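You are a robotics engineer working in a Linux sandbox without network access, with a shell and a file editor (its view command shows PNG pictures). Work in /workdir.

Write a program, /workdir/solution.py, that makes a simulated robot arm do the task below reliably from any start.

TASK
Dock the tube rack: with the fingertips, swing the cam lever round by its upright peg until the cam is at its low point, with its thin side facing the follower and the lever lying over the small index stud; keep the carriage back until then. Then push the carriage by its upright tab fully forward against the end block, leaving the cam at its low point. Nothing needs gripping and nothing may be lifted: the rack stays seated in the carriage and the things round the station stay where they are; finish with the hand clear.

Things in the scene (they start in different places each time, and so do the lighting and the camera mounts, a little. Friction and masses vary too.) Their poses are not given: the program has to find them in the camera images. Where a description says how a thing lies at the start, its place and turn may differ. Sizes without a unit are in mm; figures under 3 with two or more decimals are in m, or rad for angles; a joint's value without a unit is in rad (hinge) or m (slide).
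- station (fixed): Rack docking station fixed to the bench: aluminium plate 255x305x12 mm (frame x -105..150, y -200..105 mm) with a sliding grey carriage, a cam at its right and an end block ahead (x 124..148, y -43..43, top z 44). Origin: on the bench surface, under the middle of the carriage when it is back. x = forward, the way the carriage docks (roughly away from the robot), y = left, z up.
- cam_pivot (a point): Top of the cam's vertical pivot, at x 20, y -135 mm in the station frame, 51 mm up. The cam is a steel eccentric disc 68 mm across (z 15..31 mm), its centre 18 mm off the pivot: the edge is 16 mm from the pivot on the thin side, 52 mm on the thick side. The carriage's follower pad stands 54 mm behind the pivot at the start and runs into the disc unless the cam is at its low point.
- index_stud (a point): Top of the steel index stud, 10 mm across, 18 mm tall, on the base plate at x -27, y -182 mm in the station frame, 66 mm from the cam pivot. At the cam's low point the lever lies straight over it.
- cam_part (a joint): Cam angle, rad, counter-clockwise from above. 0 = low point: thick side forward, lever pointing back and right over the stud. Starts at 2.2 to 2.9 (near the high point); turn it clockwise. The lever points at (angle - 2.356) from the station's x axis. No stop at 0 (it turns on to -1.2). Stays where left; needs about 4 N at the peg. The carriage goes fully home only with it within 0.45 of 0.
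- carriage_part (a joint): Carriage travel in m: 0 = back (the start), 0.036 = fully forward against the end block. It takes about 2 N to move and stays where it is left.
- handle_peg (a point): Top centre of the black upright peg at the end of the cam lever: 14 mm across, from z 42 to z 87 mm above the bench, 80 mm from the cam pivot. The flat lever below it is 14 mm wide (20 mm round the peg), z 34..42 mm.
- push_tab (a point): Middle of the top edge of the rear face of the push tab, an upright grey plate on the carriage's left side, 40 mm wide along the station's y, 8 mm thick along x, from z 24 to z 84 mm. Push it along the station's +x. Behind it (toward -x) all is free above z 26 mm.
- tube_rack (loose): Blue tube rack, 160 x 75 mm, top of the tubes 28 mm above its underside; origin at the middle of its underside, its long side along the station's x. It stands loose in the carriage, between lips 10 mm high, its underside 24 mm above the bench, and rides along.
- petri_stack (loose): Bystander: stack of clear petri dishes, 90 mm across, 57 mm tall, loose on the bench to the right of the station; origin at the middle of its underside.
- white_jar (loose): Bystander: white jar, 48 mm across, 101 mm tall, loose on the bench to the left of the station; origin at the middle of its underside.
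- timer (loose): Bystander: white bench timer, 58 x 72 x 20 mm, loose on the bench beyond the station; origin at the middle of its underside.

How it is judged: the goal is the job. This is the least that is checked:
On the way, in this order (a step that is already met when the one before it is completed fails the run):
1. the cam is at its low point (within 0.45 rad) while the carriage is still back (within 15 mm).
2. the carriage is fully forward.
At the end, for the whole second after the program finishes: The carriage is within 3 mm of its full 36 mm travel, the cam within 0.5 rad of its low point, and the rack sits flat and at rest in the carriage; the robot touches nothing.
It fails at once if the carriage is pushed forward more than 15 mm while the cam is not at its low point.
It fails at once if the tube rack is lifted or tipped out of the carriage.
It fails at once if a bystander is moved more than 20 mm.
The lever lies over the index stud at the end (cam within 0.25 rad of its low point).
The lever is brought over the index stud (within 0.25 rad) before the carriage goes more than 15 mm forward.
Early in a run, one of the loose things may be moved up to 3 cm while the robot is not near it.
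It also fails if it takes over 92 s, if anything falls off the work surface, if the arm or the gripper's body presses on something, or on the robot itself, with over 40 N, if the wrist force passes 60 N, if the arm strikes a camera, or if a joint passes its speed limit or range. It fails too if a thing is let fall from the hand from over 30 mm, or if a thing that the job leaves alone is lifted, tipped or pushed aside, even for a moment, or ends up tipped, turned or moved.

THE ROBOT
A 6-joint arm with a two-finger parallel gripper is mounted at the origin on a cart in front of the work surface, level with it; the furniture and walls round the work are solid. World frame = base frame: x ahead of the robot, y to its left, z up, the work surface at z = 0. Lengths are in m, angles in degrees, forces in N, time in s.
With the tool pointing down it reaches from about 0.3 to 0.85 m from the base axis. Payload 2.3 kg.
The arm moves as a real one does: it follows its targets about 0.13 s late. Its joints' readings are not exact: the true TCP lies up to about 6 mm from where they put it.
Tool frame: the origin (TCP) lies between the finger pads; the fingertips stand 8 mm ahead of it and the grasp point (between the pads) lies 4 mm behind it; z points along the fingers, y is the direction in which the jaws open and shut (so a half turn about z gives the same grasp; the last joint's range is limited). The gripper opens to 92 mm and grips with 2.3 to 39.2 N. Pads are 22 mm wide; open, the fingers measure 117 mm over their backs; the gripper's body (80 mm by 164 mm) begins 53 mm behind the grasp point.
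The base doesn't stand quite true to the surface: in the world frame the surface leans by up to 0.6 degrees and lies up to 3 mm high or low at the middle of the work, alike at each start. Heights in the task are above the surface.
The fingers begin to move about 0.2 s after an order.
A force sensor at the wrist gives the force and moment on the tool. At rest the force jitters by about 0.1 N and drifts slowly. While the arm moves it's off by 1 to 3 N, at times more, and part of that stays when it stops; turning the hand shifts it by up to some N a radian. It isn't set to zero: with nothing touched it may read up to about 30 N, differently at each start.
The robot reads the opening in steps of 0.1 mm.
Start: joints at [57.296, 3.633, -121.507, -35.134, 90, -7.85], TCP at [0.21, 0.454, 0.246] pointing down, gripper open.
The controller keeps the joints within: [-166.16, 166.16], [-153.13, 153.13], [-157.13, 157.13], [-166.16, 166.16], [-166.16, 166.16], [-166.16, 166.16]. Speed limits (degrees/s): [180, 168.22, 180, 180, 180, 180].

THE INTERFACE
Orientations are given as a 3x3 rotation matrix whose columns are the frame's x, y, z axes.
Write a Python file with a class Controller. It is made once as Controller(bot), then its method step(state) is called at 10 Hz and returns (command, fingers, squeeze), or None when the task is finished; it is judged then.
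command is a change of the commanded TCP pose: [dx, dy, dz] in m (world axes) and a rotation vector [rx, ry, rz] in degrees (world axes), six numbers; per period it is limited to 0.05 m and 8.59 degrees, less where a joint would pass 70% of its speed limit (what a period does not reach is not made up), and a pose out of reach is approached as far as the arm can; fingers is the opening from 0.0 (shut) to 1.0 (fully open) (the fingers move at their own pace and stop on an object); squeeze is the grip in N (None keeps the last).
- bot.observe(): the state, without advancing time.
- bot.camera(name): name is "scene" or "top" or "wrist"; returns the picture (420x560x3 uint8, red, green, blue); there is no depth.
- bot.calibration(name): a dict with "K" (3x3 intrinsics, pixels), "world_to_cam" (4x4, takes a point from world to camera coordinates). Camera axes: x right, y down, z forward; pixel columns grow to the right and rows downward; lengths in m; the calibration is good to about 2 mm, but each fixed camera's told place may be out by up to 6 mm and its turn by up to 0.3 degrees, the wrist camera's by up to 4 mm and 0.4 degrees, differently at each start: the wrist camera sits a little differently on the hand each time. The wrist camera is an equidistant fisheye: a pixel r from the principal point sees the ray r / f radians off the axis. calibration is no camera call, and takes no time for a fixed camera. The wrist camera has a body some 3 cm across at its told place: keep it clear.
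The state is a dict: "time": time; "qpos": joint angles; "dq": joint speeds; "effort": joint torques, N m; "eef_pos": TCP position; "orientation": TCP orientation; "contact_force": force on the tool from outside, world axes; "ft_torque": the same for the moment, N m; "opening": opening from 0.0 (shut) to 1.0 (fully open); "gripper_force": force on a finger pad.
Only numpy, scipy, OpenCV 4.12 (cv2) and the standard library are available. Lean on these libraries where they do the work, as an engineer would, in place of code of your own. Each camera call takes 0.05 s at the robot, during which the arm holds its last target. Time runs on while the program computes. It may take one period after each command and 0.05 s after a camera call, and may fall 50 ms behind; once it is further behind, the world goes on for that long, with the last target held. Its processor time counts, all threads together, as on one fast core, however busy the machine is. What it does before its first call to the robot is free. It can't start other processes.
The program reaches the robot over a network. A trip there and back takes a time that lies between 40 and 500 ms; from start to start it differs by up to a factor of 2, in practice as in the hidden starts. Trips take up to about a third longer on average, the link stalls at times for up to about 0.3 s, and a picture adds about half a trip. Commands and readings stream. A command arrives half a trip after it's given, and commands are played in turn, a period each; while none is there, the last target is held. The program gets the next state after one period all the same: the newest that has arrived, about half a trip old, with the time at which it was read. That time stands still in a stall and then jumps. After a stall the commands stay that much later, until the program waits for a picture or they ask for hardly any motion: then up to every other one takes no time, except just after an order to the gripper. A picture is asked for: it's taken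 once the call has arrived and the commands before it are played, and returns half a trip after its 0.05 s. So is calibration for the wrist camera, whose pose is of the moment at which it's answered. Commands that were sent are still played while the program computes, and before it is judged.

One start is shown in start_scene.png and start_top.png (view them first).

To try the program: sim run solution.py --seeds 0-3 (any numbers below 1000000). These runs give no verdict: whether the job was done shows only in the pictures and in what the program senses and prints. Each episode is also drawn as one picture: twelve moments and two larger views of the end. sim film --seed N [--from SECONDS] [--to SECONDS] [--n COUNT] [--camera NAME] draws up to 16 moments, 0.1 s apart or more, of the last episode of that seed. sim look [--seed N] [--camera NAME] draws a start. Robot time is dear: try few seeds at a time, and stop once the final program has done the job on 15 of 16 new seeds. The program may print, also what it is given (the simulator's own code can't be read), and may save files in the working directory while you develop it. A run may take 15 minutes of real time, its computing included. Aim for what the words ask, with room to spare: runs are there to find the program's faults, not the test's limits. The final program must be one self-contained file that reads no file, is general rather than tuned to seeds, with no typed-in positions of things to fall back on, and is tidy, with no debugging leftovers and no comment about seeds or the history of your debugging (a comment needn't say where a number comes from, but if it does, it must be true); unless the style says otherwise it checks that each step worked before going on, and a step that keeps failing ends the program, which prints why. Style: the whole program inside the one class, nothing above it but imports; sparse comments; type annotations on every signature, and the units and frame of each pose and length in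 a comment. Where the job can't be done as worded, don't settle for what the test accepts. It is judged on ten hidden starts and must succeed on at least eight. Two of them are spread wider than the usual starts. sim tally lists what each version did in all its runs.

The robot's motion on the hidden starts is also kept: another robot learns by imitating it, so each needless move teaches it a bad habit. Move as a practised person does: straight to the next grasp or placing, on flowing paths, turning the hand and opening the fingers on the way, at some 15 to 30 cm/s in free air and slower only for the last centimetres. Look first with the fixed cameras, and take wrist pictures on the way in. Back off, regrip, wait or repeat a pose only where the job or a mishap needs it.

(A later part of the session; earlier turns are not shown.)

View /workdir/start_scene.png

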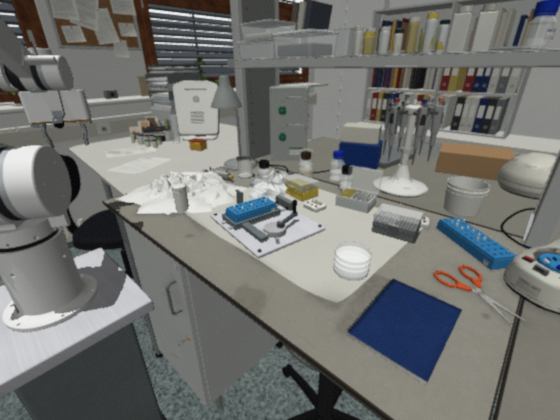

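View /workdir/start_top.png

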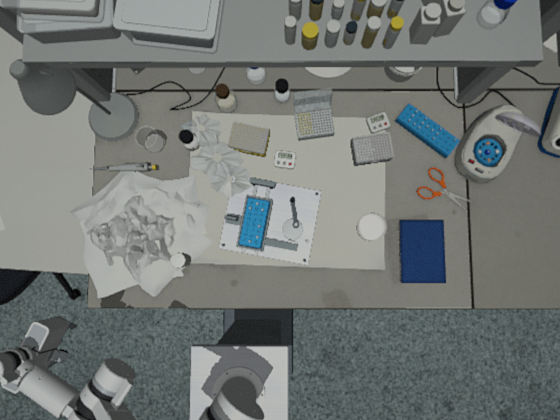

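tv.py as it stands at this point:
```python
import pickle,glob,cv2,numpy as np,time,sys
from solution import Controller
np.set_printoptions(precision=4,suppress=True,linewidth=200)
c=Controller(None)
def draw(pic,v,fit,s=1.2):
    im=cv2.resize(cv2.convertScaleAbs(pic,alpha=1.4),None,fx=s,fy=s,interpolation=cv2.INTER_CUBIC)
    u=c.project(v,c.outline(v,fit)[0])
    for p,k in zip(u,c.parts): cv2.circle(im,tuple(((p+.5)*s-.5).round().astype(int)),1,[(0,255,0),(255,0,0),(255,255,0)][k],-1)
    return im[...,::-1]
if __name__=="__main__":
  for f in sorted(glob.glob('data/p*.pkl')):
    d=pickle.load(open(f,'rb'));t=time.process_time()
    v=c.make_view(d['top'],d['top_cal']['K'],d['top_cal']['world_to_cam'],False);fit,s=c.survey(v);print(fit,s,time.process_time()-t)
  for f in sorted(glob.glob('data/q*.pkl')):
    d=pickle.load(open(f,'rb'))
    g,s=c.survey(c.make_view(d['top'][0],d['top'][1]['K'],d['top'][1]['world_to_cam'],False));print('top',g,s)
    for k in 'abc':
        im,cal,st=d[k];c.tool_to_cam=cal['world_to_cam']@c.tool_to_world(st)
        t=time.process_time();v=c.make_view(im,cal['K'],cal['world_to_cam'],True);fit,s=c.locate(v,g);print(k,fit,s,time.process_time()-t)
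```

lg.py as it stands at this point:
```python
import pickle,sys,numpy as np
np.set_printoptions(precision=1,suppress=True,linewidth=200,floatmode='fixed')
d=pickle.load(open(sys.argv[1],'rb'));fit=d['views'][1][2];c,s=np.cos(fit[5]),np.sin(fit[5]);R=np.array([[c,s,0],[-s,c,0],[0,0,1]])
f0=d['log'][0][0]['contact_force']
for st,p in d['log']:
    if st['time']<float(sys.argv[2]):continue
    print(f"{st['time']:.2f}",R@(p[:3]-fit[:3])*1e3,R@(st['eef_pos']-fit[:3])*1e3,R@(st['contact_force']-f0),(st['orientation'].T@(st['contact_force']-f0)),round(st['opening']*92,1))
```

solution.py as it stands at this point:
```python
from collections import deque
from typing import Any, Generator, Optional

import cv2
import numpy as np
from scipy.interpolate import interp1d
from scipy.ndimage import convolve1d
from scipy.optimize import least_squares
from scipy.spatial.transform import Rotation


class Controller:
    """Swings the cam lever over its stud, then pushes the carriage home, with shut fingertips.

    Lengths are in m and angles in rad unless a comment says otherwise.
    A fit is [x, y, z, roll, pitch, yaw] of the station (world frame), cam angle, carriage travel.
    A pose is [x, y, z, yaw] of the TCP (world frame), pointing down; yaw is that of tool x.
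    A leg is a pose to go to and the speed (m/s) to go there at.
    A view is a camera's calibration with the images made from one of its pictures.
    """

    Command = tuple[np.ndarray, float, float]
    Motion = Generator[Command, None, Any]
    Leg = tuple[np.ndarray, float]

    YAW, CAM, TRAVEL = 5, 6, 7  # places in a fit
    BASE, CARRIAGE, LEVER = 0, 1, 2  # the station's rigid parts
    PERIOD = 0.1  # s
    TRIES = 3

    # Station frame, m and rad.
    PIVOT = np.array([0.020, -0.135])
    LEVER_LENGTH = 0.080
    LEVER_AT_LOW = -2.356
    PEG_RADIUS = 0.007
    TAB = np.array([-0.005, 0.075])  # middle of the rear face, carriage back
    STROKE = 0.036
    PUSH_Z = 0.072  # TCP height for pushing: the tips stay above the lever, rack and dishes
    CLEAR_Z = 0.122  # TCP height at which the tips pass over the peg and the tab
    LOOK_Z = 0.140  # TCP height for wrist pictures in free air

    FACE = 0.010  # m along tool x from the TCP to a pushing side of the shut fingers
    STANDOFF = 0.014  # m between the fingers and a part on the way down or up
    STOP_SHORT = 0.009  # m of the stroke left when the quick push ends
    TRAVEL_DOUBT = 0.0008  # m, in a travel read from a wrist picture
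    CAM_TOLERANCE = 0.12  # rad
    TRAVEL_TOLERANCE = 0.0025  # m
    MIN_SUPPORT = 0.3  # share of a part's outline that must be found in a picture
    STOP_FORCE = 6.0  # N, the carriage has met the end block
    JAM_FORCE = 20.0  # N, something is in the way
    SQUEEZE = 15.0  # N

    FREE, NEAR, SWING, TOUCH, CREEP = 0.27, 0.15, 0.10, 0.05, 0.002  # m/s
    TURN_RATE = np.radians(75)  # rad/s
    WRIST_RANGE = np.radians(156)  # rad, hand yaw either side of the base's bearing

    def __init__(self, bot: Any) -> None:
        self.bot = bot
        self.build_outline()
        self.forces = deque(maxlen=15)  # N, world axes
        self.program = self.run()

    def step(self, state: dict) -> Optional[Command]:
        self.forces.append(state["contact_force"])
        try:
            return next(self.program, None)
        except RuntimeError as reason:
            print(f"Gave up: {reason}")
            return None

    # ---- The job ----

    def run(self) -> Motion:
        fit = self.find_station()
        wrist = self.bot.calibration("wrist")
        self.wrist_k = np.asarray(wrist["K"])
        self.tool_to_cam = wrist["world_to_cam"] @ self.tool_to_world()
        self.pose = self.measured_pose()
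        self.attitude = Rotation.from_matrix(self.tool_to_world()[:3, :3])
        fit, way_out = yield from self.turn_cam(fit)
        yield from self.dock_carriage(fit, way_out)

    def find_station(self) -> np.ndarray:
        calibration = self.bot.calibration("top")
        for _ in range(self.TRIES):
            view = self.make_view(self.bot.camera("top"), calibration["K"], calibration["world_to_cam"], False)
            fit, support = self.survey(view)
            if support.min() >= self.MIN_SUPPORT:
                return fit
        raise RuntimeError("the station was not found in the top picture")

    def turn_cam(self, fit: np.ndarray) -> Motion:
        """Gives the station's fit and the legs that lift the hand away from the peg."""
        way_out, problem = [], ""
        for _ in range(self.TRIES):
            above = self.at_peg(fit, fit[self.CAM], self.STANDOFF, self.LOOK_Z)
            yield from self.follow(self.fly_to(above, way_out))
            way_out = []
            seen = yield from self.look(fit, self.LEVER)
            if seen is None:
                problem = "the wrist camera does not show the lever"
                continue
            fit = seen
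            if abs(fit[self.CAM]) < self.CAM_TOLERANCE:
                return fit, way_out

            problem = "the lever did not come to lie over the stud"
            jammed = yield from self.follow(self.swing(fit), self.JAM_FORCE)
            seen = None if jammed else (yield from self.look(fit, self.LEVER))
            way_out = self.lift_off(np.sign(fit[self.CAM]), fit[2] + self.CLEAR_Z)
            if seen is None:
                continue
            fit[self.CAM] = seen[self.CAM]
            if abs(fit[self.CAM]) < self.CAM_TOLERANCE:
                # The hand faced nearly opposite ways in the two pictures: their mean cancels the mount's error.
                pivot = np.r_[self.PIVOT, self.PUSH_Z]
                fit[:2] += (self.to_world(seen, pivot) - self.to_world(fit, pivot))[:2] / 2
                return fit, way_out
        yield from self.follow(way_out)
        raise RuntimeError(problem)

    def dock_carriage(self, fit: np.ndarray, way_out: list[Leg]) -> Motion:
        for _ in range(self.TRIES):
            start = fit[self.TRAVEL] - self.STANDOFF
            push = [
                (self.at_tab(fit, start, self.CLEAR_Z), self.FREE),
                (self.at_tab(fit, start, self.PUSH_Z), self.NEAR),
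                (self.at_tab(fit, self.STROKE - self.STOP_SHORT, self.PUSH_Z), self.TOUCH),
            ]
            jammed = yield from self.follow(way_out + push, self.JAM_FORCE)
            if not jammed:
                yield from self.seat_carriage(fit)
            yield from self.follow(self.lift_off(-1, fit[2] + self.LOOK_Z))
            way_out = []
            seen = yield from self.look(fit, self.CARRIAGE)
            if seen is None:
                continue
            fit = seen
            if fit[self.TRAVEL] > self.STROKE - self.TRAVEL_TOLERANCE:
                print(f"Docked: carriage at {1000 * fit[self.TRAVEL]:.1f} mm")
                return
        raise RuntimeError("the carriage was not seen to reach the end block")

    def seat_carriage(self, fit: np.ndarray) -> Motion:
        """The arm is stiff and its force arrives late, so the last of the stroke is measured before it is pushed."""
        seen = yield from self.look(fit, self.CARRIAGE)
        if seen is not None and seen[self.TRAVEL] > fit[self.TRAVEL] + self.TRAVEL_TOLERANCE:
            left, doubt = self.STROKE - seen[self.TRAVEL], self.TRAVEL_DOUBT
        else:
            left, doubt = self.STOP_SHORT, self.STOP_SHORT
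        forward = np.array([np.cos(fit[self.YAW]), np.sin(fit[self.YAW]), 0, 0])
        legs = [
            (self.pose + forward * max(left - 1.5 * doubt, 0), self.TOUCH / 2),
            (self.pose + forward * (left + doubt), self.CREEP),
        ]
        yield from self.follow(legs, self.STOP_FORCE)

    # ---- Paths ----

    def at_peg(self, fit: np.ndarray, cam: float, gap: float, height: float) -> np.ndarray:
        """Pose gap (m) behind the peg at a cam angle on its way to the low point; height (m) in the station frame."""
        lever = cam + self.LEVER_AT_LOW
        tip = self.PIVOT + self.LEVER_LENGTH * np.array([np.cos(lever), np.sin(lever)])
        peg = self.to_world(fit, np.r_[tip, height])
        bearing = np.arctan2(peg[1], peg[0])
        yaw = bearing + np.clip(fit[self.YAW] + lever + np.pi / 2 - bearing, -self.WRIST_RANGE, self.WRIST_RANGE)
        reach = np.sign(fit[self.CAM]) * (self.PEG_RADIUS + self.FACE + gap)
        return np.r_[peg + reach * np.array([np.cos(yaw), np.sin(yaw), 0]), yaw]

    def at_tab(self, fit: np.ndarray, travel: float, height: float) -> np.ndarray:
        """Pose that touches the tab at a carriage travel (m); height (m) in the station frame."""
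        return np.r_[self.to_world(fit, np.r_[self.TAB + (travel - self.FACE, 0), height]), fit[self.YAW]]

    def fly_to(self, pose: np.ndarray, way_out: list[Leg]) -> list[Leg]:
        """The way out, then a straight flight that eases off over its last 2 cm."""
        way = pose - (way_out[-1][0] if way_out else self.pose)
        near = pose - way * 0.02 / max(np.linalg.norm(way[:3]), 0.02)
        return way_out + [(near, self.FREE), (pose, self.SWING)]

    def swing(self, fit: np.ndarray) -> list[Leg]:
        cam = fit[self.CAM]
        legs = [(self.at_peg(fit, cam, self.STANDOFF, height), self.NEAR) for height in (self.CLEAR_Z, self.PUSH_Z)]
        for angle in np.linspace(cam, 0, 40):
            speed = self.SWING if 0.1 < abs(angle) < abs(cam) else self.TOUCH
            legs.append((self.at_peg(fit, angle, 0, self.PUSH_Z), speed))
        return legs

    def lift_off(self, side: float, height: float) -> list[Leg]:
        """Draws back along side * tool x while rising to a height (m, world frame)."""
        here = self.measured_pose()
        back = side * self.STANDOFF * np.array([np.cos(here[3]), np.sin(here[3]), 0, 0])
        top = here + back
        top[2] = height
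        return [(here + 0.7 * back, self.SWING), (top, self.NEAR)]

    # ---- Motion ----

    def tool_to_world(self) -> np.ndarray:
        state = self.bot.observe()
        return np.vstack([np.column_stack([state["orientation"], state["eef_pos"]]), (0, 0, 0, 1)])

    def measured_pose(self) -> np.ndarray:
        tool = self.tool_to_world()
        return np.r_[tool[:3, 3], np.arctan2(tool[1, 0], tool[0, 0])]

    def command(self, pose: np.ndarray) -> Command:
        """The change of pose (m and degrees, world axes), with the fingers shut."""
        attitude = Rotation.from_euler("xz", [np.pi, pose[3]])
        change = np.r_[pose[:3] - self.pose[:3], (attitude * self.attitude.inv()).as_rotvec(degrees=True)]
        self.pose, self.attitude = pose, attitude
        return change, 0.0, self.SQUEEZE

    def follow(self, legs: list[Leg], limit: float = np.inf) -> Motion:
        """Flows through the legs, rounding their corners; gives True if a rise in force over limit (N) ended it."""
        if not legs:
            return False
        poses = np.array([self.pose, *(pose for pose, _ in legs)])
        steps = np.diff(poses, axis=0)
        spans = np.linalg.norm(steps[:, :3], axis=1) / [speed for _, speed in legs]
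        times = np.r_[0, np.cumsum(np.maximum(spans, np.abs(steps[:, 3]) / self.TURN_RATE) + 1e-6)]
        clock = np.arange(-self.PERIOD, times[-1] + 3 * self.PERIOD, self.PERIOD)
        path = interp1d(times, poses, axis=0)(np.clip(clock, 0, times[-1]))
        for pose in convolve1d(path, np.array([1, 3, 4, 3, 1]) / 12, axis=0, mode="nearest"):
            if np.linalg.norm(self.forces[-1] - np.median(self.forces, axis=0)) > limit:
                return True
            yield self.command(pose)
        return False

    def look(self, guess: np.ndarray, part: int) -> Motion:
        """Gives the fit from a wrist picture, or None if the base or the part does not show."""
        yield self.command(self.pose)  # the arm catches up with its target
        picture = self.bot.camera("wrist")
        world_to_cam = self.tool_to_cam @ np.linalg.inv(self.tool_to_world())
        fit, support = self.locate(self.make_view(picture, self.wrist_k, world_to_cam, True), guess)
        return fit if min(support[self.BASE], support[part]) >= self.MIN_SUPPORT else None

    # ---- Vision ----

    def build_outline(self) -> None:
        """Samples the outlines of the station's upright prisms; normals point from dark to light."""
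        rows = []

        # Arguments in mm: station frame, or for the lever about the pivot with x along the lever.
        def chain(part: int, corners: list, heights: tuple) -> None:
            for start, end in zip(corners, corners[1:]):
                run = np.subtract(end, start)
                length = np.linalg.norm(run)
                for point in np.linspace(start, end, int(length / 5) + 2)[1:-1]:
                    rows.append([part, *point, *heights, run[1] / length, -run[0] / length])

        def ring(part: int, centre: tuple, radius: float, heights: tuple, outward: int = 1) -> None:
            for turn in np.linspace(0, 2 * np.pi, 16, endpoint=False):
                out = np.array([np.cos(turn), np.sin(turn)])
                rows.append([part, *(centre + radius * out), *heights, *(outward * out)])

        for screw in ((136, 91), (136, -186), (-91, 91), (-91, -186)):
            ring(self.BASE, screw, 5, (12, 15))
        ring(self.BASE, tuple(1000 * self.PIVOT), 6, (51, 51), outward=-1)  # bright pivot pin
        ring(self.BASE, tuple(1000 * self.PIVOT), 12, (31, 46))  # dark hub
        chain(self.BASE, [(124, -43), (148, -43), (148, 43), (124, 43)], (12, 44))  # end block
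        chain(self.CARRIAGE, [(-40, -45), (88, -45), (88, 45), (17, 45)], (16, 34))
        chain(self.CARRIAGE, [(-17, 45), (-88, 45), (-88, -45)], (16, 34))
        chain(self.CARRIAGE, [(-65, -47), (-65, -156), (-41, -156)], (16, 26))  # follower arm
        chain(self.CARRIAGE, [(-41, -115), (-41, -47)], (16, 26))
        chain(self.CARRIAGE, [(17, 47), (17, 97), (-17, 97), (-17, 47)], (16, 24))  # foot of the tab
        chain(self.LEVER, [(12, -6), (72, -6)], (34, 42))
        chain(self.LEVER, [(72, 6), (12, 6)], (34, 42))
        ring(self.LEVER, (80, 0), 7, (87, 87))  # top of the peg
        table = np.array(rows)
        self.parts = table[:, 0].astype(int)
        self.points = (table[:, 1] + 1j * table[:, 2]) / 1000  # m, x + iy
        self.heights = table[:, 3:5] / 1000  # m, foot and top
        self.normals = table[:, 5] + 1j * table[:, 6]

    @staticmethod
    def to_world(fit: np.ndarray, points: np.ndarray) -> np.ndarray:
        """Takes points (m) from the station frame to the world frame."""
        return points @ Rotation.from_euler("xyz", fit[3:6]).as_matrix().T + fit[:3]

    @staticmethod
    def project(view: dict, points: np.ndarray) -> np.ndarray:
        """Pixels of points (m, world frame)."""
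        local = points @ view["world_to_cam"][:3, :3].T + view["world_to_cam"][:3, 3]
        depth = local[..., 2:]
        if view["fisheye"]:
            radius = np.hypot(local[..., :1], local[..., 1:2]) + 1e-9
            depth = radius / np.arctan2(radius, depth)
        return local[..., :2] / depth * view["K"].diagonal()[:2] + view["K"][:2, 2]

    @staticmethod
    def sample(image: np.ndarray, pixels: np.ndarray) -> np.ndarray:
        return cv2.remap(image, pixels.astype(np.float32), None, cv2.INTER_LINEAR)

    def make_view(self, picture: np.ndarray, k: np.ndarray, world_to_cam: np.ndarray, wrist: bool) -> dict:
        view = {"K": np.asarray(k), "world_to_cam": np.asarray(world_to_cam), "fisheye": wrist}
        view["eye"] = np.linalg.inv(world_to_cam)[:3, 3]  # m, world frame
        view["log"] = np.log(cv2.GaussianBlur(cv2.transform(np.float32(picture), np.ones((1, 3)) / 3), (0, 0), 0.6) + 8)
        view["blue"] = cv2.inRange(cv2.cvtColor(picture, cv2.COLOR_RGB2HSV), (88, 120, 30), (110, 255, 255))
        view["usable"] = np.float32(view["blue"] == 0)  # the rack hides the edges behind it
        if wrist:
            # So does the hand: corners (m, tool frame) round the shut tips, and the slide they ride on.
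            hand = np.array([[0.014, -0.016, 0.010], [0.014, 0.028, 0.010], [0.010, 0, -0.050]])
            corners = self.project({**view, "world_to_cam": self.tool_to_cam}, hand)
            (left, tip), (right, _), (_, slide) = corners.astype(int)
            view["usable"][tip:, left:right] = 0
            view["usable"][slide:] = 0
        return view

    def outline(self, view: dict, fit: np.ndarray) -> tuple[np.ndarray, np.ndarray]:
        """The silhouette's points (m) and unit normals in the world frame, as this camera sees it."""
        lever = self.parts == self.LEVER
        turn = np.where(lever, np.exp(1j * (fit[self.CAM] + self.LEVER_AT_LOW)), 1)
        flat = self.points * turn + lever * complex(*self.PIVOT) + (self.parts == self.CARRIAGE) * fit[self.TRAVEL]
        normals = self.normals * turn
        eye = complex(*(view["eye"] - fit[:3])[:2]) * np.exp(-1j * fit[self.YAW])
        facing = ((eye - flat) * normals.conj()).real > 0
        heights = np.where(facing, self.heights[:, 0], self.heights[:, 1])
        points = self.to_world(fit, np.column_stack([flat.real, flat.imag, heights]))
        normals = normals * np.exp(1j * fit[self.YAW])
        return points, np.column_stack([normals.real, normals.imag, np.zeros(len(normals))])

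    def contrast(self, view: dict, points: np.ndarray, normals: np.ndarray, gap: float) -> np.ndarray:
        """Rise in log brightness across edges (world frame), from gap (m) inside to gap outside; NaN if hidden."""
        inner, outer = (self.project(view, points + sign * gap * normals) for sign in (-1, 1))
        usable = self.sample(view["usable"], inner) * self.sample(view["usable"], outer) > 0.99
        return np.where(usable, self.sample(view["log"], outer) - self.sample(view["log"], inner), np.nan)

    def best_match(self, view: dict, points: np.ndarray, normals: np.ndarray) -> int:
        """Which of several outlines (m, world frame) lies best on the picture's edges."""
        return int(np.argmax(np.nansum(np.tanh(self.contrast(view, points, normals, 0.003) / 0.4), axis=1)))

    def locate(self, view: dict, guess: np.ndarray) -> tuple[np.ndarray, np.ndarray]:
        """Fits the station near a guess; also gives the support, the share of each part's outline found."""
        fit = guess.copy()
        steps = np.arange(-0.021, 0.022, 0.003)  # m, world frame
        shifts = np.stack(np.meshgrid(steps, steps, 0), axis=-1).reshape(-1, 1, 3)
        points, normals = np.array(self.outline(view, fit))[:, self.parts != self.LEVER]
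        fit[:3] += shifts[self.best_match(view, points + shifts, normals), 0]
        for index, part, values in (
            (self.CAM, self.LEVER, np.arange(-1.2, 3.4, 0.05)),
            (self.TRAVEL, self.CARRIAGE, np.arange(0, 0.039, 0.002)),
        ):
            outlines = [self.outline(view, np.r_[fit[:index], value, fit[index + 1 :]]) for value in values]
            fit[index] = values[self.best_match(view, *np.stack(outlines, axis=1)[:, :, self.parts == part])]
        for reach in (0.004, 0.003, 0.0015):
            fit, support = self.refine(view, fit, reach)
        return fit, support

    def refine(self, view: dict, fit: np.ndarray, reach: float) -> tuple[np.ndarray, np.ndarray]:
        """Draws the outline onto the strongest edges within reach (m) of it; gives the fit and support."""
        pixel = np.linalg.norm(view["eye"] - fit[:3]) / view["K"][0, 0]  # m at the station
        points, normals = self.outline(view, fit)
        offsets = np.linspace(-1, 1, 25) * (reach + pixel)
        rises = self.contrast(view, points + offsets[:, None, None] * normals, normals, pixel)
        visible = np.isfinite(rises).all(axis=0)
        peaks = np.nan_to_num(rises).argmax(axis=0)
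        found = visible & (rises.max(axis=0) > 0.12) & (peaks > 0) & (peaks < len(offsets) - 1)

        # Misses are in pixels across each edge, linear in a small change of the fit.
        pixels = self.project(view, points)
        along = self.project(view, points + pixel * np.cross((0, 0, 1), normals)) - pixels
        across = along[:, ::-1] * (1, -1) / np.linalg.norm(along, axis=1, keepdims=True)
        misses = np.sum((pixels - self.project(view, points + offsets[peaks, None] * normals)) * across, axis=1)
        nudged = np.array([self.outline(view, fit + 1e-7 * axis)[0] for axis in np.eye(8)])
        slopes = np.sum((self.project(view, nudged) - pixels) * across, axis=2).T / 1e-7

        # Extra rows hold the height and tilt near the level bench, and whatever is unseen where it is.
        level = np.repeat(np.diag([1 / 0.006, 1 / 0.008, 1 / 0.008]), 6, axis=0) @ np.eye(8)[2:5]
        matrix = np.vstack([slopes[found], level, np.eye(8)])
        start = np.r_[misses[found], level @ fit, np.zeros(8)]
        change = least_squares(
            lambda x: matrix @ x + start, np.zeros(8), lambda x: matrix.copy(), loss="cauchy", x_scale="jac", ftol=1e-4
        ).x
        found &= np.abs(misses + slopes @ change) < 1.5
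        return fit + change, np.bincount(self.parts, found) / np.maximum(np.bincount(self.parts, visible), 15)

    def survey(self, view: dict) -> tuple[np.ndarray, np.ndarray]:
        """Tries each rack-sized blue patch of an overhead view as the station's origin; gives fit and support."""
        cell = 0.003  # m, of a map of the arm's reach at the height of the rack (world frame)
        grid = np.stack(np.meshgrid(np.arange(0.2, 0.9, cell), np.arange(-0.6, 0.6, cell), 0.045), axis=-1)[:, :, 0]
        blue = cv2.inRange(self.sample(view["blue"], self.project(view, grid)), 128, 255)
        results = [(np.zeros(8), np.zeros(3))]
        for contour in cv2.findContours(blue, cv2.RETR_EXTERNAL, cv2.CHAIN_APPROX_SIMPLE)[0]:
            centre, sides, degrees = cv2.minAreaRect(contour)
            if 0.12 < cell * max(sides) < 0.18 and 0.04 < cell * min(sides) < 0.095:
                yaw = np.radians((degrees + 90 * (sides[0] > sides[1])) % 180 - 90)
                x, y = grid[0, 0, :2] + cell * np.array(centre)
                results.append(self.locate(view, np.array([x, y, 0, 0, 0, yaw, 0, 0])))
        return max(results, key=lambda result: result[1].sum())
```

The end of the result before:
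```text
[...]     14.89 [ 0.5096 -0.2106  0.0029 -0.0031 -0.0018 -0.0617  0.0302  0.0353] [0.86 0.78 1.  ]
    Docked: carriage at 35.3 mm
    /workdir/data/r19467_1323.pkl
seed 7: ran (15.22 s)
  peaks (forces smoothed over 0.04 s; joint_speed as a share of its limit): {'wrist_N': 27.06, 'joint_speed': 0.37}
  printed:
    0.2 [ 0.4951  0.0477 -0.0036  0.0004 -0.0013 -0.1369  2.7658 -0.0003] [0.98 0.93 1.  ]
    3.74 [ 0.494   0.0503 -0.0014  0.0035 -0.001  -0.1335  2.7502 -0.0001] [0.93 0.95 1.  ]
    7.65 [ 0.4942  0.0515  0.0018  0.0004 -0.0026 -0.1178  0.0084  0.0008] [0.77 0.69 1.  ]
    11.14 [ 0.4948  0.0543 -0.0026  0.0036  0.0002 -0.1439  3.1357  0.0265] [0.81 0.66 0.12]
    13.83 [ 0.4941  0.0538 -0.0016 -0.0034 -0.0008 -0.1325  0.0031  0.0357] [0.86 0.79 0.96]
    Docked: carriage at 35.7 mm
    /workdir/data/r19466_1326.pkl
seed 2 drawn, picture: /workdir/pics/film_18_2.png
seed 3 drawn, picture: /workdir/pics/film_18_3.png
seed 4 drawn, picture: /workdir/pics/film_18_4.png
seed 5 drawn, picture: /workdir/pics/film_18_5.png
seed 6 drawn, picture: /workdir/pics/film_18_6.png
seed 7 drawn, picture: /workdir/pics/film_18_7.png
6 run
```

```bash
cd /workdir; python3 - <<'E'
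s=open('solution.py').read()
a=s.index('    def best_match('); b=s.index('        for reach in (0.004, 0.003')
s=s[:a]+'''    def match(self, view: dict, points: np.ndarray, normals: np.ndarray) -> np.ndarray:
        """How well each of several outlines (m, world frame) lies on the picture's edges."""
        return np.nansum(np.tanh(self.contrast(view, points, normals, 0.003) / 0.4), axis=1)

    def locate(self, view: dict, guess: np.ndarray) -> tuple[np.ndarray, np.ndarray]:
        """Fits the station near a guess; also gives the support, the share of each part's outline found."""
        fit = np.r_[guess[: self.TRAVEL], 0]
        points, normals = self.outline(view, fit)

        # Base and carriage are matched on one grid of shifts (m, station frame); the carriage may be further forward.
        cell, span, slide = 0.003, 7, 12
        cells = np.mgrid[-span : span + slide + 1, -span : span + 1, :1][..., 0].transpose(1, 2, 0)
        shifts = self.to_world(fit, cell * cells) - fit[:3]
        base, carriage = (
            self.match(view, points[chosen] + shifts.reshape(-1, 1, 3), normals[chosen]).reshape(cells.shape[:2])
            for chosen in (self.parts == self.BASE, self.parts == self.CARRIAGE)
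        )
        scores = base[:-slide, :, None] + np.lib.stride_tricks.sliding_window_view(carriage, slide + 1, axis=0)
        row, column, ahead = np.unravel_index(scores.argmax(), scores.shape)
        fit[:3] += shifts[row, column]
        fit[self.TRAVEL] = cell * ahead

        angles = np.arange(-1.2, 3.4, 0.05)
        levers = np.stack([self.outline(view, np.r_[fit[: self.CAM], angle, 0]) for angle in angles], axis=1)
        fit[self.CAM] = angles[self.match(view, *levers[:, :, self.parts == self.LEVER]).argmax()]
'''+s[b:]
open('solution.py','w').write(s)
E
cat > ev.py <<'E'
from tv import *
R=[]
for f in sorted(glob.glob('data/r*.pkl')):
    d=pickle.load(open(f,'rb'));print(f);r=[]
    for i,(args,g,old,sup,T) in enumerate(d['views']):
        c.tool_to_cam=T;v=c.make_view(*args);t=time.process_time();fit,s=c.locate(v,g)
        if '-v' in sys.argv: print('  ',fit,s.round(2),round(time.process_time()-t,3))
        if i in(2,3,4): r.append(draw(args[0],v,fit)[:400])
        if i==3:
            tool=np.linalg.inv(args[2])@T; p0=tool[:3,3]; tr=fit[7]; fw=np.array([np.cos(g[5]),np.sin(g[5]),0])
            L=[(st['eef_pos'],st['contact_force'],p) for st,p in d['log'] if np.linalg.norm(st['eef_pos']-p0)<.02]
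            f0=np.median([x[1] for x in L[:12]],0)
            k=np.argmin([(x[1]-f0)@fw for x in L]); 
            exp=(p0-c.at_tab(g,0,.072)[:3])@fw
            print('   seen travel %.1f  expected %.1f  by stop %.1f  force %.1f'%(tr*1e3,exp*1e3,36-(L[k][0]-p0)@fw*1e3,-(L[k][1]-f0)@fw))
    R.append(cv2.hconcat(r[:3]))
cv2.imwrite('z.png',cv2.vconcat(R[:5]))
E
OMP_NUM_THREADS=1 python3 ev.py -v
```

View /workdir/z.png

```text
data/r19446_1293.pkl
   [ 0.4389 -0.1038 -0.0038 -0.0001 -0.0012 -0.1109  2.2618 -0.    ] [0.98 0.94 1.  ] 0.075
   [ 0.4441 -0.0997 -0.0035 -0.0022 -0.0006 -0.1128  2.2287 -0.    ] [0.93 0.71 1.  ] 0.098
   [ 0.4423 -0.1071  0.0012 -0.0005 -0.0017 -0.0899 -0.0273  0.0011] [0.77 0.87 1.  ] 0.102
   [ 0.4433 -0.101  -0.0011  0.0174 -0.001  -0.1199  3.2423  0.0316] [0.8  0.94 0.18] 0.102
   seen travel 31.6  expected 27.0  by stop 31.1  force 7.4
   [ 0.4439 -0.1027 -0.0035 -0.0022 -0.0013 -0.1132  0.0125  0.0355] [0.77 0.78 0.92] 0.088
data/r19448_1291.pkl
   [ 0.4952 -0.1435 -0.001  -0.0004 -0.0009  0.0409  2.7426 -0.0005] [0.99 1.   1.  ] 0.073
   [ 0.4977 -0.1359  0.001  -0.0005  0.0019  0.0417  2.7054 -0.0001] [0.88 0.91 1.  ] 0.089
   [ 0.4967 -0.1373  0.0052  0.     -0.0014  0.0615 -0.0072  0.0011] [0.79 0.88 1.  ] 0.096
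   [ 0.4973 -0.1328 -0.0002  0.0047 -0.0003  0.0291  3.2895  0.0277] [0.83 0.75 0.05] 0.098
   seen travel 27.7  expected 27.1  by stop 28.5  force 4.4
   [ 0.4972 -0.134   0.0003 -0.0035 -0.0015  0.0427  0.0136  0.0359] [0.77 0.72 0.96] 0.086
data/r19448_1294.pkl
   [ 0.5113 -0.0964 -0.0033  0.0003 -0.001  -0.2171  2.8395 -0.0011] [0.85 0.85 1.  ] 0.072
   [ 0.5182 -0.0952 -0.0034  0.0032 -0.0005 -0.2066  2.8037 -0.0004] [0.93 0.94 1.  ] 0.084
   [ 0.5168 -0.0966  0.0002  0.0016 -0.0016 -0.1877  0.0072  0.0011] [0.81 0.93 1.  ] 0.094
   [ 0.5188 -0.0934 -0.0036  0.0061 -0.0007 -0.2149  3.3642  0.0282] [0.72 0.86 0.05] 0.088
   seen travel 28.2  expected 27.0  by stop 28.1  force 6.0
   [ 0.5192 -0.094  -0.0041 -0.0009 -0.0022 -0.2061  0.0021  0.0354] [0.85 0.71 0.96] 0.092
data/r19449_1292.pkl
   [ 0.5905 -0.13   -0.0007 -0.0001 -0.0009 -0.2058  2.3931 -0.0008] [0.93 0.86 0.9 ] 0.07
   [ 0.5889 -0.1305 -0.0013 -0.0019 -0.0004 -0.2083  2.3768 -0.0002] [0.85 0.87 0.79] 0.083
   [ 0.586  -0.1268  0.0026  0.0009 -0.0023 -0.1937  0.0117  0.0005] [0.77 0.8  1.  ] 0.09
   [ 0.5855 -0.1276 -0.0062  0.0005 -0.0029 -0.215   3.1562  0.0233] [0.68 0.75 0.06] 0.095
   seen travel 23.3  expected 27.0  by stop 28.8  force 15.2
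   [ 0.5843 -0.1266 -0.0005 -0.0022 -0.0023 -0.2059  0.0283  0.0351] [0.8  0.75 1.  ] 0.097
data/r19466_1326.pkl
   [ 0.4951  0.0477 -0.0036  0.0004 -0.0013 -0.1369  2.7658 -0.0003] [0.98 0.93 1.  ] 0.07
   [ 0.494   0.0503 -0.0015  0.0034 -0.001  -0.1338  2.75   -0.    ] [0.93 0.95 1.  ] 0.084
   [ 0.4943  0.0516  0.0018  0.0006 -0.0026 -0.1179  0.0086  0.0007] [0.73 0.75 1.  ] 0.086
   [ 0.4947  0.0543 -0.0025  0.0038  0.0003 -0.1437  3.1331  0.0266] [0.79 0.66 0.19] 0.086
   seen travel 26.6  expected 27.0  by stop 27.6  force 18.1
   [ 0.4941  0.0538 -0.0015 -0.0031 -0.0005 -0.1324  0.0039  0.0357] [0.87 0.79 0.96] 0.083
data/r19467_1323.pkl
   [ 0.5081 -0.2157 -0.0007 -0.0001 -0.0005 -0.0633  2.711  -0.0017] [0.85 0.9  0.92] 0.069
   [ 0.5106 -0.2111  0.0033  0.0003  0.0013 -0.0618  2.6685 -0.0002] [0.9  0.98 1.  ] 0.085
   [ 0.5073 -0.2123  0.0072  0.0003 -0.0019 -0.0407  0.0051  0.001 ] [0.79 0.87 1.  ] 0.091
   [ 0.5099 -0.2099  0.0009  0.0026 -0.0008 -0.0716  3.3495  0.0263] [0.83 0.69 0.05] 0.098
   seen travel 26.3  expected 27.0  by stop 28.1  force 14.3
   [ 0.5096 -0.2105  0.0029 -0.0033 -0.0017 -0.0616  0.03    0.0353] [0.9  0.78 1.  ] 0.086
```

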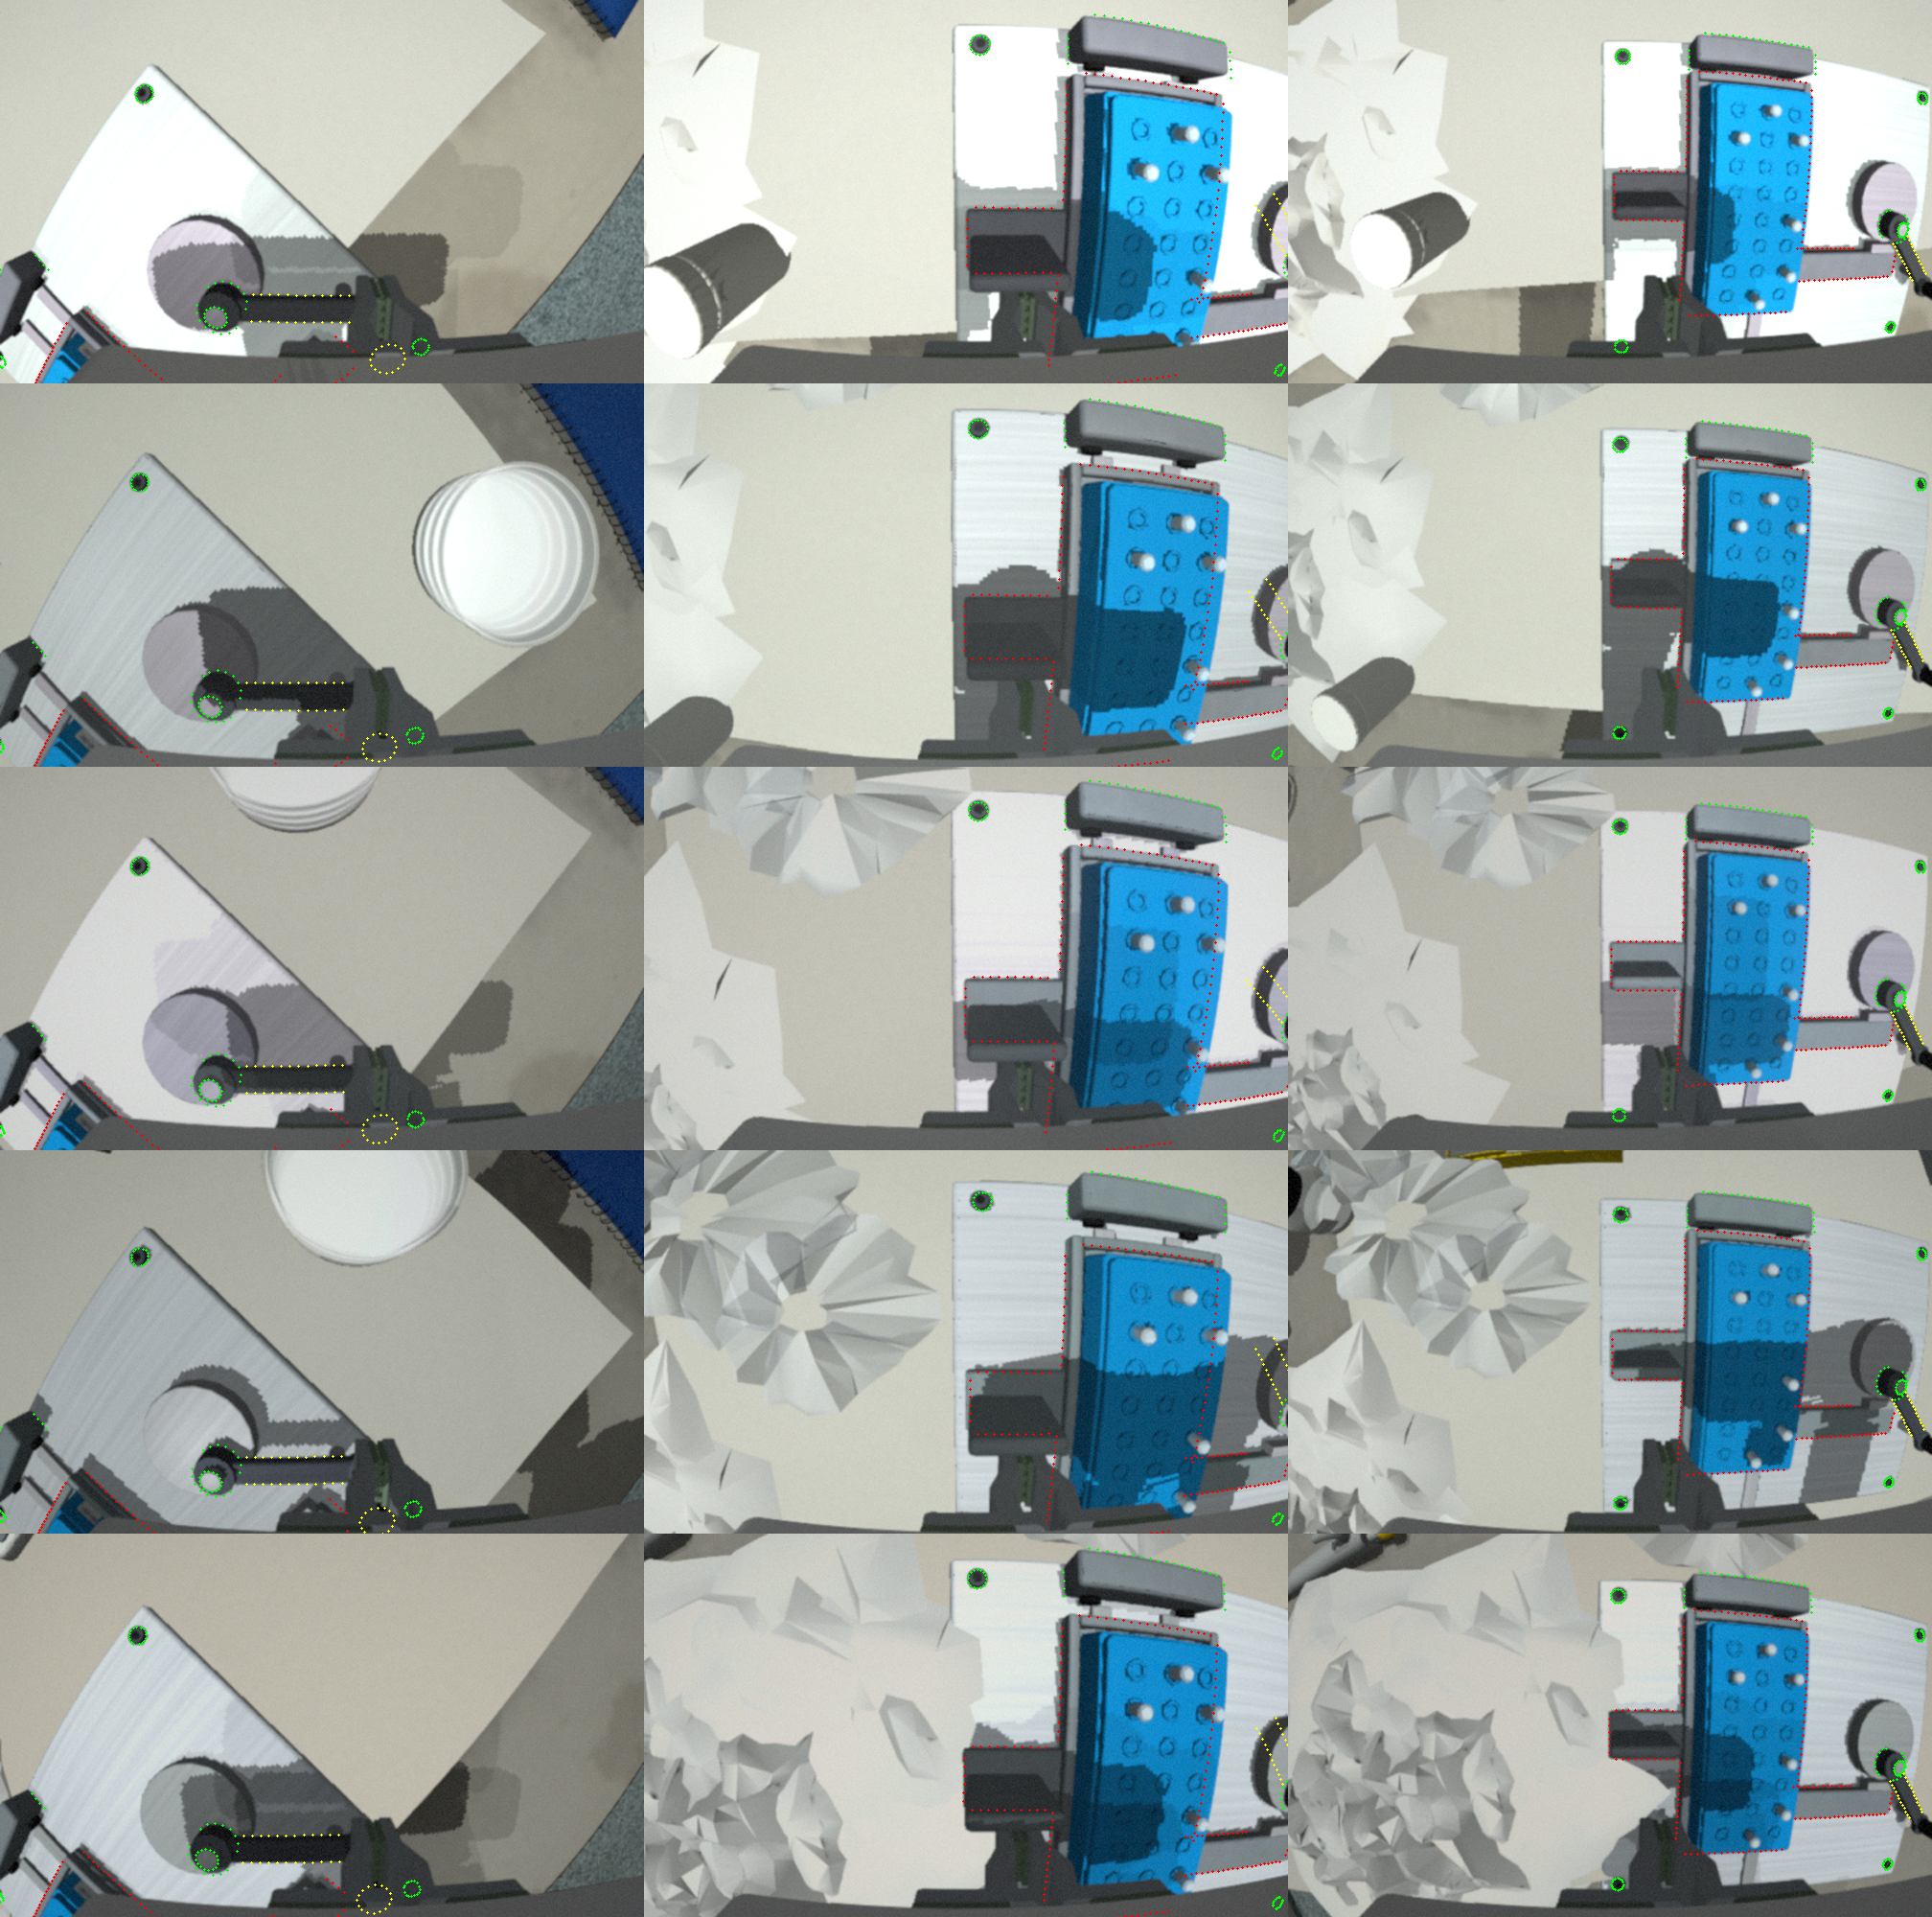

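```bash
cd /workdir; cat > tail2.py <<'E'

Base2=Controller
class Controller(Base2):
    op=0.0; sq=15.
    def command(s,p):
        c=super().command(p); return c[0],s.op,s.sq
    def dock_carriage(s,fit,way_out):
        s.op=24/92; s.sq=4.
        def at(t,h): return np.r_[s.to_world(fit,np.array([-.005+t-.012-.010,.075,h])),fit[5]-np.pi/2]
        yield from s.follow(way_out+[(at(-.014,.122),.27),(at(-.014,.072),.15),(at(.026,.072),.05)])
        yield from s.look(fit,1)
        yield from s.follow([(at(.043,.072),.003)],22)
        yield from s.follow([(at(.02,.072),.1),(at(.02,.14),.15)])
        yield from s.look(fit,1)
E
cat solution.py tail.py tail2.py > dev.py; mkdir -p old; mv data/r* old/; sim run dev.py --seeds 3; python3 lg.py data/r*.pkl 9.5 | cut -c1-200
```

```text
seed 3: ran (20.27 s)
  peaks (forces smoothed over 0.04 s; joint_speed as a share of its limit): {'wrist_N': 11.24, 'joint_speed': 0.38}
  printed:
    0.17 [ 0.4952 -0.1435 -0.001  -0.0004 -0.0009  0.0409  2.7426 -0.0005] [0.99 1.   1.  ]
    4.03 [ 0.4977 -0.1359  0.001  -0.0005  0.0019  0.0417  2.7054 -0.0001] [0.88 0.91 1.  ]
    7.89 [ 0.4968 -0.1373  0.0052  0.0002 -0.0015  0.0615 -0.0096  0.001 ] [0.77 0.88 1.  ]
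    11.35 [ 0.4989 -0.1356 -0.     -0.0011 -0.0007  0.0443 -1.2     0.0259] [0.75 0.55 0.  ]
    18.91 [ 0.4982 -0.1353 -0.0005 -0.0013 -0.0025  0.0426  3.271   0.0359] [0.88 0.74 0.  ]
    /workdir/data/r19572_1426.pkl
seed 3 drawn, picture: /workdir/pics/film_19_3.png
1 run
9.59 [-39.8  71.6 106.6] [-32.6   4.0 123.6] [-0.8 -1.1  1.2] [ 1.0  1.0 -1.2] 24.0
9.68 [-39.8  74.4  93.9] [-34.5  25.6 123.4] [-0.9 -1.5  0.9] [ 1.4  1.1 -0.9] 24.0
9.79 [-38.7  74.6  82.5] [-36.5  51.3 121.3] [-1.2  1.1  0.1] [-1.2  1.2 -0.1] 24.0
9.90 [-36.1  74.5  75.4] [-37.2  66.4 115.1] [-0.1 -0.5  1.0] [ 0.5  0.1 -1.0] 24.0
9.99 [-32.1  74.5  72.5] [-37.6  72.3 104.8] [-0.3 -0.2 -1.8] [0.2 0.3 1.8] 24.0
10.10 [-27.2  74.5  72.0] [-38.0  74.4  90.1] [ 0.0  0.2 -0.5] [-0.2 -0.0  0.5] 24.0
10.19 [-22.2  74.5  72.0] [-38.2  75.1  79.4] [-0.4 -0.0 -0.8] [0.0 0.4 0.8] 24.0
10.29 [-17.2  74.5  72.0] [-35.5  75.2  73.6] [-0.5 -1.3 -0.0] [1.3 0.5 0.0] 24.0
10.39 [-12.2  74.5  72.0] [-29.4  74.7  73.5] [-0.3  0.6 -0.8] [-0.6  0.3  0.8] 24.0
10.49 [-7.5 74.5 72.0] [-23.8  74.5  74.3] [-4.1 -0.8 -0.3] [0.8 4.1 0.3] 24.0
10.59 [-3.6 74.5 72.0] [-19.0  74.5  74.3] [-2.9 -1.3  0.1] [ 1.3  2.9 -0.1] 24.0
10.70 [-1.3 74.5 72.0] [-13.3  74.5  74.2] [-2.3 -0.6  2.0] [ 0.6  2.3 -2.0] 24.0
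10.79 [-0.3 74.5 72.0] [-8.9 74.6 73.8] [-3.0 -0.3  1.8] [ 0.3  3.0 -1.8] 24.0
10.89 [-0.1 74.5 72.0] [-4.9 74.7 73.3] [-2.4 -0.7  1.5] [ 0.7  2.4 -1.5] 24.0
10.99 [-0.1 74.5 72.0] [-2.1 74.8 73.0] [-2.0 -0.9  1.8] [ 0.9  2.0 -1.8] 24.0
11.08 [-0.1 74.5 72.0] [-0.7 74.8 72.9] [-2.1 -0.7  1.4] [ 0.7  2.1 -1.4] 24.0
11.45 [-0.0 74.5 72.0] [-0.1 74.9 72.7] [-2.4 -1.1  1.3] [ 1.1  2.4 -1.3] 24.0
11.55 [ 0.2 74.5 72.0] [-0.0 74.9 72.7] [-2.3 -1.3  1.5] [ 1.3  2.3 -1.4] 24.0
11.65 [ 0.5 74.5 72.0] [ 0.1 74.9 72.7] [-2.3 -1.3  1.3] [ 1.3  2.3 -1.3] 24.0
11.72 [ 0.8 74.5 72.0] [ 0.1 74.9 72.7] [-2.3 -1.2  1.3] [ 1.2  2.3 -1.3] 24.0
11.83 [ 1.1 74.5 72.0] [ 0.3 74.9 72.7] [-2.4 -1.5  1.2] [ 1.5  2.4 -1.2] 24.0
11.95 [ 1.4 74.5 72.0] [ 0.6 74.9 72.7] [-2.1 -1.2  1.0] [ 1.2  2.1 -1.0] 24.0
12.05 [ 1.7 74.5 72.0] [ 0.9 74.9 72.7] [-2.4 -1.4  1.0] [ 1.4  2.4 -1.0] 24.0
12.15 [ 2.0 74.5 72.0] [ 1.2 74.9 72.7] [-2.3 -1.4  1.2] [ 1.4  2.3 -1.2] 24.0
12.25 [ 2.3 74.5 72.0] [ 1.5 74.9 72.7] [-2.3 -1.5  1.2] [ 1.5  2.3 -1.2] 24.0
12.36 [ 2.6 74.5 72.0] [ 1.8 74.9 72.7] [-2.1 -1.4  1.1] [ 1.4  2.1 -1.1] 24.0
12.46 [ 2.9 74.5 72.0] [ 2.1 75.0 72.7] [-2.3 -1.6  1.1] [ 1.6  2.3 -1.1] 24.0
12.56 [ 3.2 74.5 72.0] [ 2.4 74.9 72.7] [-2.2 -1.4  1.2] [ 1.4  2.2 -1.2] 24.0
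12.65 [ 3.5 74.5 72.0] [ 2.6 74.9 72.7] [-2.3 -1.5  1.0] [ 1.5  2.3 -1.0] 24.0
12.74 [ 3.8 74.5 72.0] [ 2.9 74.9 72.7] [-2.4 -1.4  1.0] [ 1.4  2.4 -1.0] 24.0
12.86 [ 4.1 74.5 72.0] [ 3.3 74.9 72.7] [-2.5 -1.4  1.0] [ 1.4  2.5 -1.0] 24.0
12.95 [ 4.4 74.5 72.0] [ 3.6 74.9 72.8] [-2.1 -1.3  1.0] [ 1.3  2.1 -1.0] 24.0
13.04 [ 4.7 74.5 72.0] [ 3.8 75.0 72.7] [-2.3 -1.4  1.1] [ 1.4  2.3 -1.1] 24.0
13.14 [ 5.0 74.5 72.0] [ 4.1 75.0 72.7] [-2.4 -1.3  1.0] [ 1.3  2.4 -1.0] 24.0
13.25 [ 5.3 74.5 72.0] [ 4.4 75.0 72.7] [-2.4 -1.5  1.1] [ 1.5  2.4 -1.1] 24.0
13.36 [ 5.6 74.5 72.0] [ 4.8 75.0 72.8] [-2.4 -1.4  1.2] [ 1.4  2.4 -1.2] 24.0
13.45 [ 5.9 74.5 72.0] [ 5.0 75.0 72.7] [-2.3 -1.4  1.1] [ 1.4  2.3 -1.1] 24.0
13.56 [ 6.2 74.5 72.0] [ 5.4 75.0 72.7] [-2.5 -1.4  0.7] [ 1.4  2.5 -0.7] 24.0
13.65 [ 6.5 74.5 72.0] [ 5.6 75.0 72.7] [-2.0 -1.2  1.0] [ 1.2  2.0 -1.0] 24.0
13.74 [ 6.8 74.5 72.0] [ 5.9 75.0 72.7] [-2.3 -1.5  1.3] [ 1.5  2.3 -1.3] 24.0
13.85 [ 7.1 74.5 71.9] [ 6.2 75.0 72.7] [-2.4 -1.6  1.3] [ 1.6  2.4 -1.3] 24.0
13.95 [ 7.4 74.5 71.9] [ 6.5 75.0 72.7] [-2.4 -1.2  1.3] [ 1.2  2.4 -1.3] 24.0
14.04 [ 7.7 74.5 71.9] [ 6.8 75.0 72.7] [-2.5 -1.1  1.4] [ 1.1  2.5 -1.4] 24.0
14.15 [ 8.0 74.5 71.9] [ 7.2 75.0 72.8] [-2.6 -1.2  1.4] [ 1.2  2.6 -1.4] 24.0
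14.25 [ 8.3 74.5 71.9] [ 7.4 75.0 72.7] [-2.4 -1.0  1.3] [ 1.0  2.4 -1.3] 24.0
14.34 [ 8.6 74.5 71.9] [ 7.7 75.0 72.7] [-2.2 -1.1  1.2] [ 1.1  2.2 -1.2] 24.0
14.45 [ 8.9 74.5 71.9] [ 8.1 75.0 72.8] [-2.4 -1.1  1.3] [ 1.1  2.4 -1.3] 24.0
14.54 [ 9.2 74.5 71.9] [ 8.3 75.0 72.7] [-2.5 -1.1  1.3] [ 1.1  2.5 -1.3] 24.0
14.65 [ 9.5 74.5 71.9] [ 8.6 75.0 72.7] [-2.5 -1.3  1.4] [ 1.3  2.5 -1.4] 24.0
14.75 [ 9.8 74.5 71.9] [ 8.9 75.0 72.7] [-2.5 -0.7  1.4] [ 0.7  2.5 -1.4] 24.0
14.86 [10.1 74.5 71.9] [ 9.3 75.0 72.7] [-2.5 -1.3  1.5] [ 1.3  2.5 -1.5] 24.0
14.93 [10.4 74.5 71.9] [ 9.5 75.0 72.8] [-3.4 -1.1  2.1] [ 1.1  3.4 -2.1] 24.0
14.93 [10.7 74.5 71.9] [ 9.5 75.0 72.8] [-3.4 -1.1  2.1] [ 1.1  3.4 -2.1] 24.0
14.93 [11.0 74.5 71.9] [ 9.5 75.0 72.8] [-3.4 -1.1  2.1] [ 1.1  3.4 -2.1] 24.0
15.24 [11.3 74.5 71.9] [ 9.9 75.0 72.7] [-8.6 -0.7  6.5] [ 0.8  8.6 -6.5] 23.3
15.35 [11.6 74.5 71.9] [10.0 75.0 72.7] [-8.4 -0.8  6.5] [ 0.8  8.4 -6.5] 23.1
15.46 [11.9 74.5 71.9] [10.3 75.0 72.7] [-8.4 -0.8  6.4] [ 0.8  8.4 -6.4] 22.6
15.55 [12.2 74.5 71.9] [10.6 75.0 72.7] [-8.1 -0.8  6.2] [ 0.8  8.1 -6.2] 22.0
15.65 [12.5 74.5 71.9] [10.9 75.0 72.7] [-7.9 -0.7  6.6] [ 0.7  7.9 -6.6] 21.3
15.74 [12.8 74.5 71.9] [11.2 75.0 72.7] [-7.8 -0.7  6.4] [ 0.8  7.8 -6.4] 20.8
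15.85 [13.1 74.5 71.9] [11.5 75.0 72.7] [-8.1 -0.8  6.5] [ 0.8  8.1 -6.5] 20.2
15.94 [13.4 74.5 71.9] [11.8 75.0 72.7] [-8.0 -0.9  6.5] [ 0.9  8.0 -6.5] 19.6
16.05 [13.7 74.5 71.9] [12.1 75.0 72.7] [-8.2 -0.9  6.3] [ 0.9  8.2 -6.3] 18.9
16.15 [14.0 74.5 71.9] [12.4 75.0 72.7] [-8.1 -0.8  6.5] [ 0.8  8.1 -6.5] 18.4
16.23 [14.3 74.5 71.9] [12.6 75.0 72.7] [-8.1 -0.9  6.7] [ 0.9  8.1 -6.7] 18.0
16.34 [14.6 74.5 71.9] [12.9 75.0 72.6] [-8.2 -0.9  6.5] [ 0.9  8.2 -6.5] 17.3
16.45 [14.9 74.5 71.9] [13.3 75.0 72.7] [-8.3 -0.8  6.7] [ 0.8  8.3 -6.7] 16.6
16.55 [15.2 74.5 71.9] [13.6 75.0 72.7] [-8.2 -0.8  6.5] [ 0.9  8.2 -6.5] 16.0
16.65 [15.5 74.5 71.9] [13.9 75.0 72.6] [-8.4 -0.8  6.7] [ 0.8  8.4 -6.6] 15.4
16.73 [15.8 74.5 71.9] [14.1 75.0 72.6] [-8.3 -0.9  6.4] [ 0.9  8.3 -6.4] 14.9
16.84 [16.1 74.5 71.9] [14.5 75.0 72.7] [-8.2 -0.5  6.3] [ 0.5  8.2 -6.3] 14.3
16.96 [16.3 74.5 71.9] [14.8 75.0 72.7] [-8.4 -0.6  6.7] [ 0.6  8.4 -6.7] 13.6
17.05 [16.6 74.5 71.9] [15.1 75.0 72.7] [-8.4 -0.5  6.7] [ 0.5  8.4 -6.7] 13.0
17.14 [16.8 74.5 71.9] [15.4 75.0 72.7] [-8.2 -0.4  6.3] [ 0.4  8.2 -6.3] 12.5
17.23 [16.8 74.5 71.9] [15.6 75.0 72.6] [-8.0 -0.7  6.6] [ 0.7  8.0 -6.6] 11.9
17.36 [16.9 74.5 71.9] [16.0 75.0 72.6] [-8.2 -0.6  6.6] [ 0.6  8.2 -6.6] 11.1
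17.45 [16.0 74.5 71.9] [16.3 75.0 72.6] [-8.2 -0.5  6.5] [ 0.5  8.2 -6.5] 10.7
17.53 [12.7 74.5 71.9] [16.5 75.0 72.6] [-8.3 -0.7  6.4] [ 0.7  8.3 -6.4] 10.1
17.65 [ 6.6 74.5 72.8] [16.7 75.0 72.6] [-8.1 -0.5  6.5] [ 0.5  8.1 -6.5] 9.7
17.76 [ 0.0 74.6 76.7] [16.7 75.0 72.6] [-8.1 -0.4  6.5] [ 0.4  8.1 -6.5] 9.7
17.85 [-4.3 74.6 85.2] [16.2 75.0 72.6] [-8.3 -1.7  7.8] [ 1.7  8.3 -7.8] 10.8
17.96 [-5.8 74.6 97.8] [12.2 75.0 72.7] [-8.2 -4.4  6.7] [ 4.4  8.2 -6.7] 18.7
18.04 [ -6.1  74.6 112.3] [ 6.9 76.1 73.1] [-0.4 -1.0 -0.3] [1.0 0.4 0.3] 23.1
18.15 [ -6.0  74.6 125.4] [-0.2 76.2 77.8] [ 0.2 -1.6 -0.4] [ 1.6 -0.2  0.4] 23.8
18.25 [ -6.0  74.6 134.6] [-4.6 76.1 86.9] [ 0.7  0.2 -0.9] [-0.2 -0.7  0.9] 24.0
18.36 [ -6.0  74.6 138.9] [ -6.1  76.0 101.3] [-0.2  0.4 -0.2] [-0.4  0.2  0.2] 24.0
18.45 [ -6.0  74.6 140.0] [ -6.4  76.0 114.5] [-0.3  0.5  0.2] [-0.5  0.3 -0.2] 24.0
18.56 [ -6.0  74.6 140.0] [ -5.5  75.7 129.1] [ 0.6  0.1 -0.2] [-0.1 -0.6  0.2] 24.0
18.64 [ -6.0  74.6 140.0] [ -5.0  75.6 137.0] [-0.2 -0.2  0.4] [ 0.2  0.2 -0.4] 24.0
```

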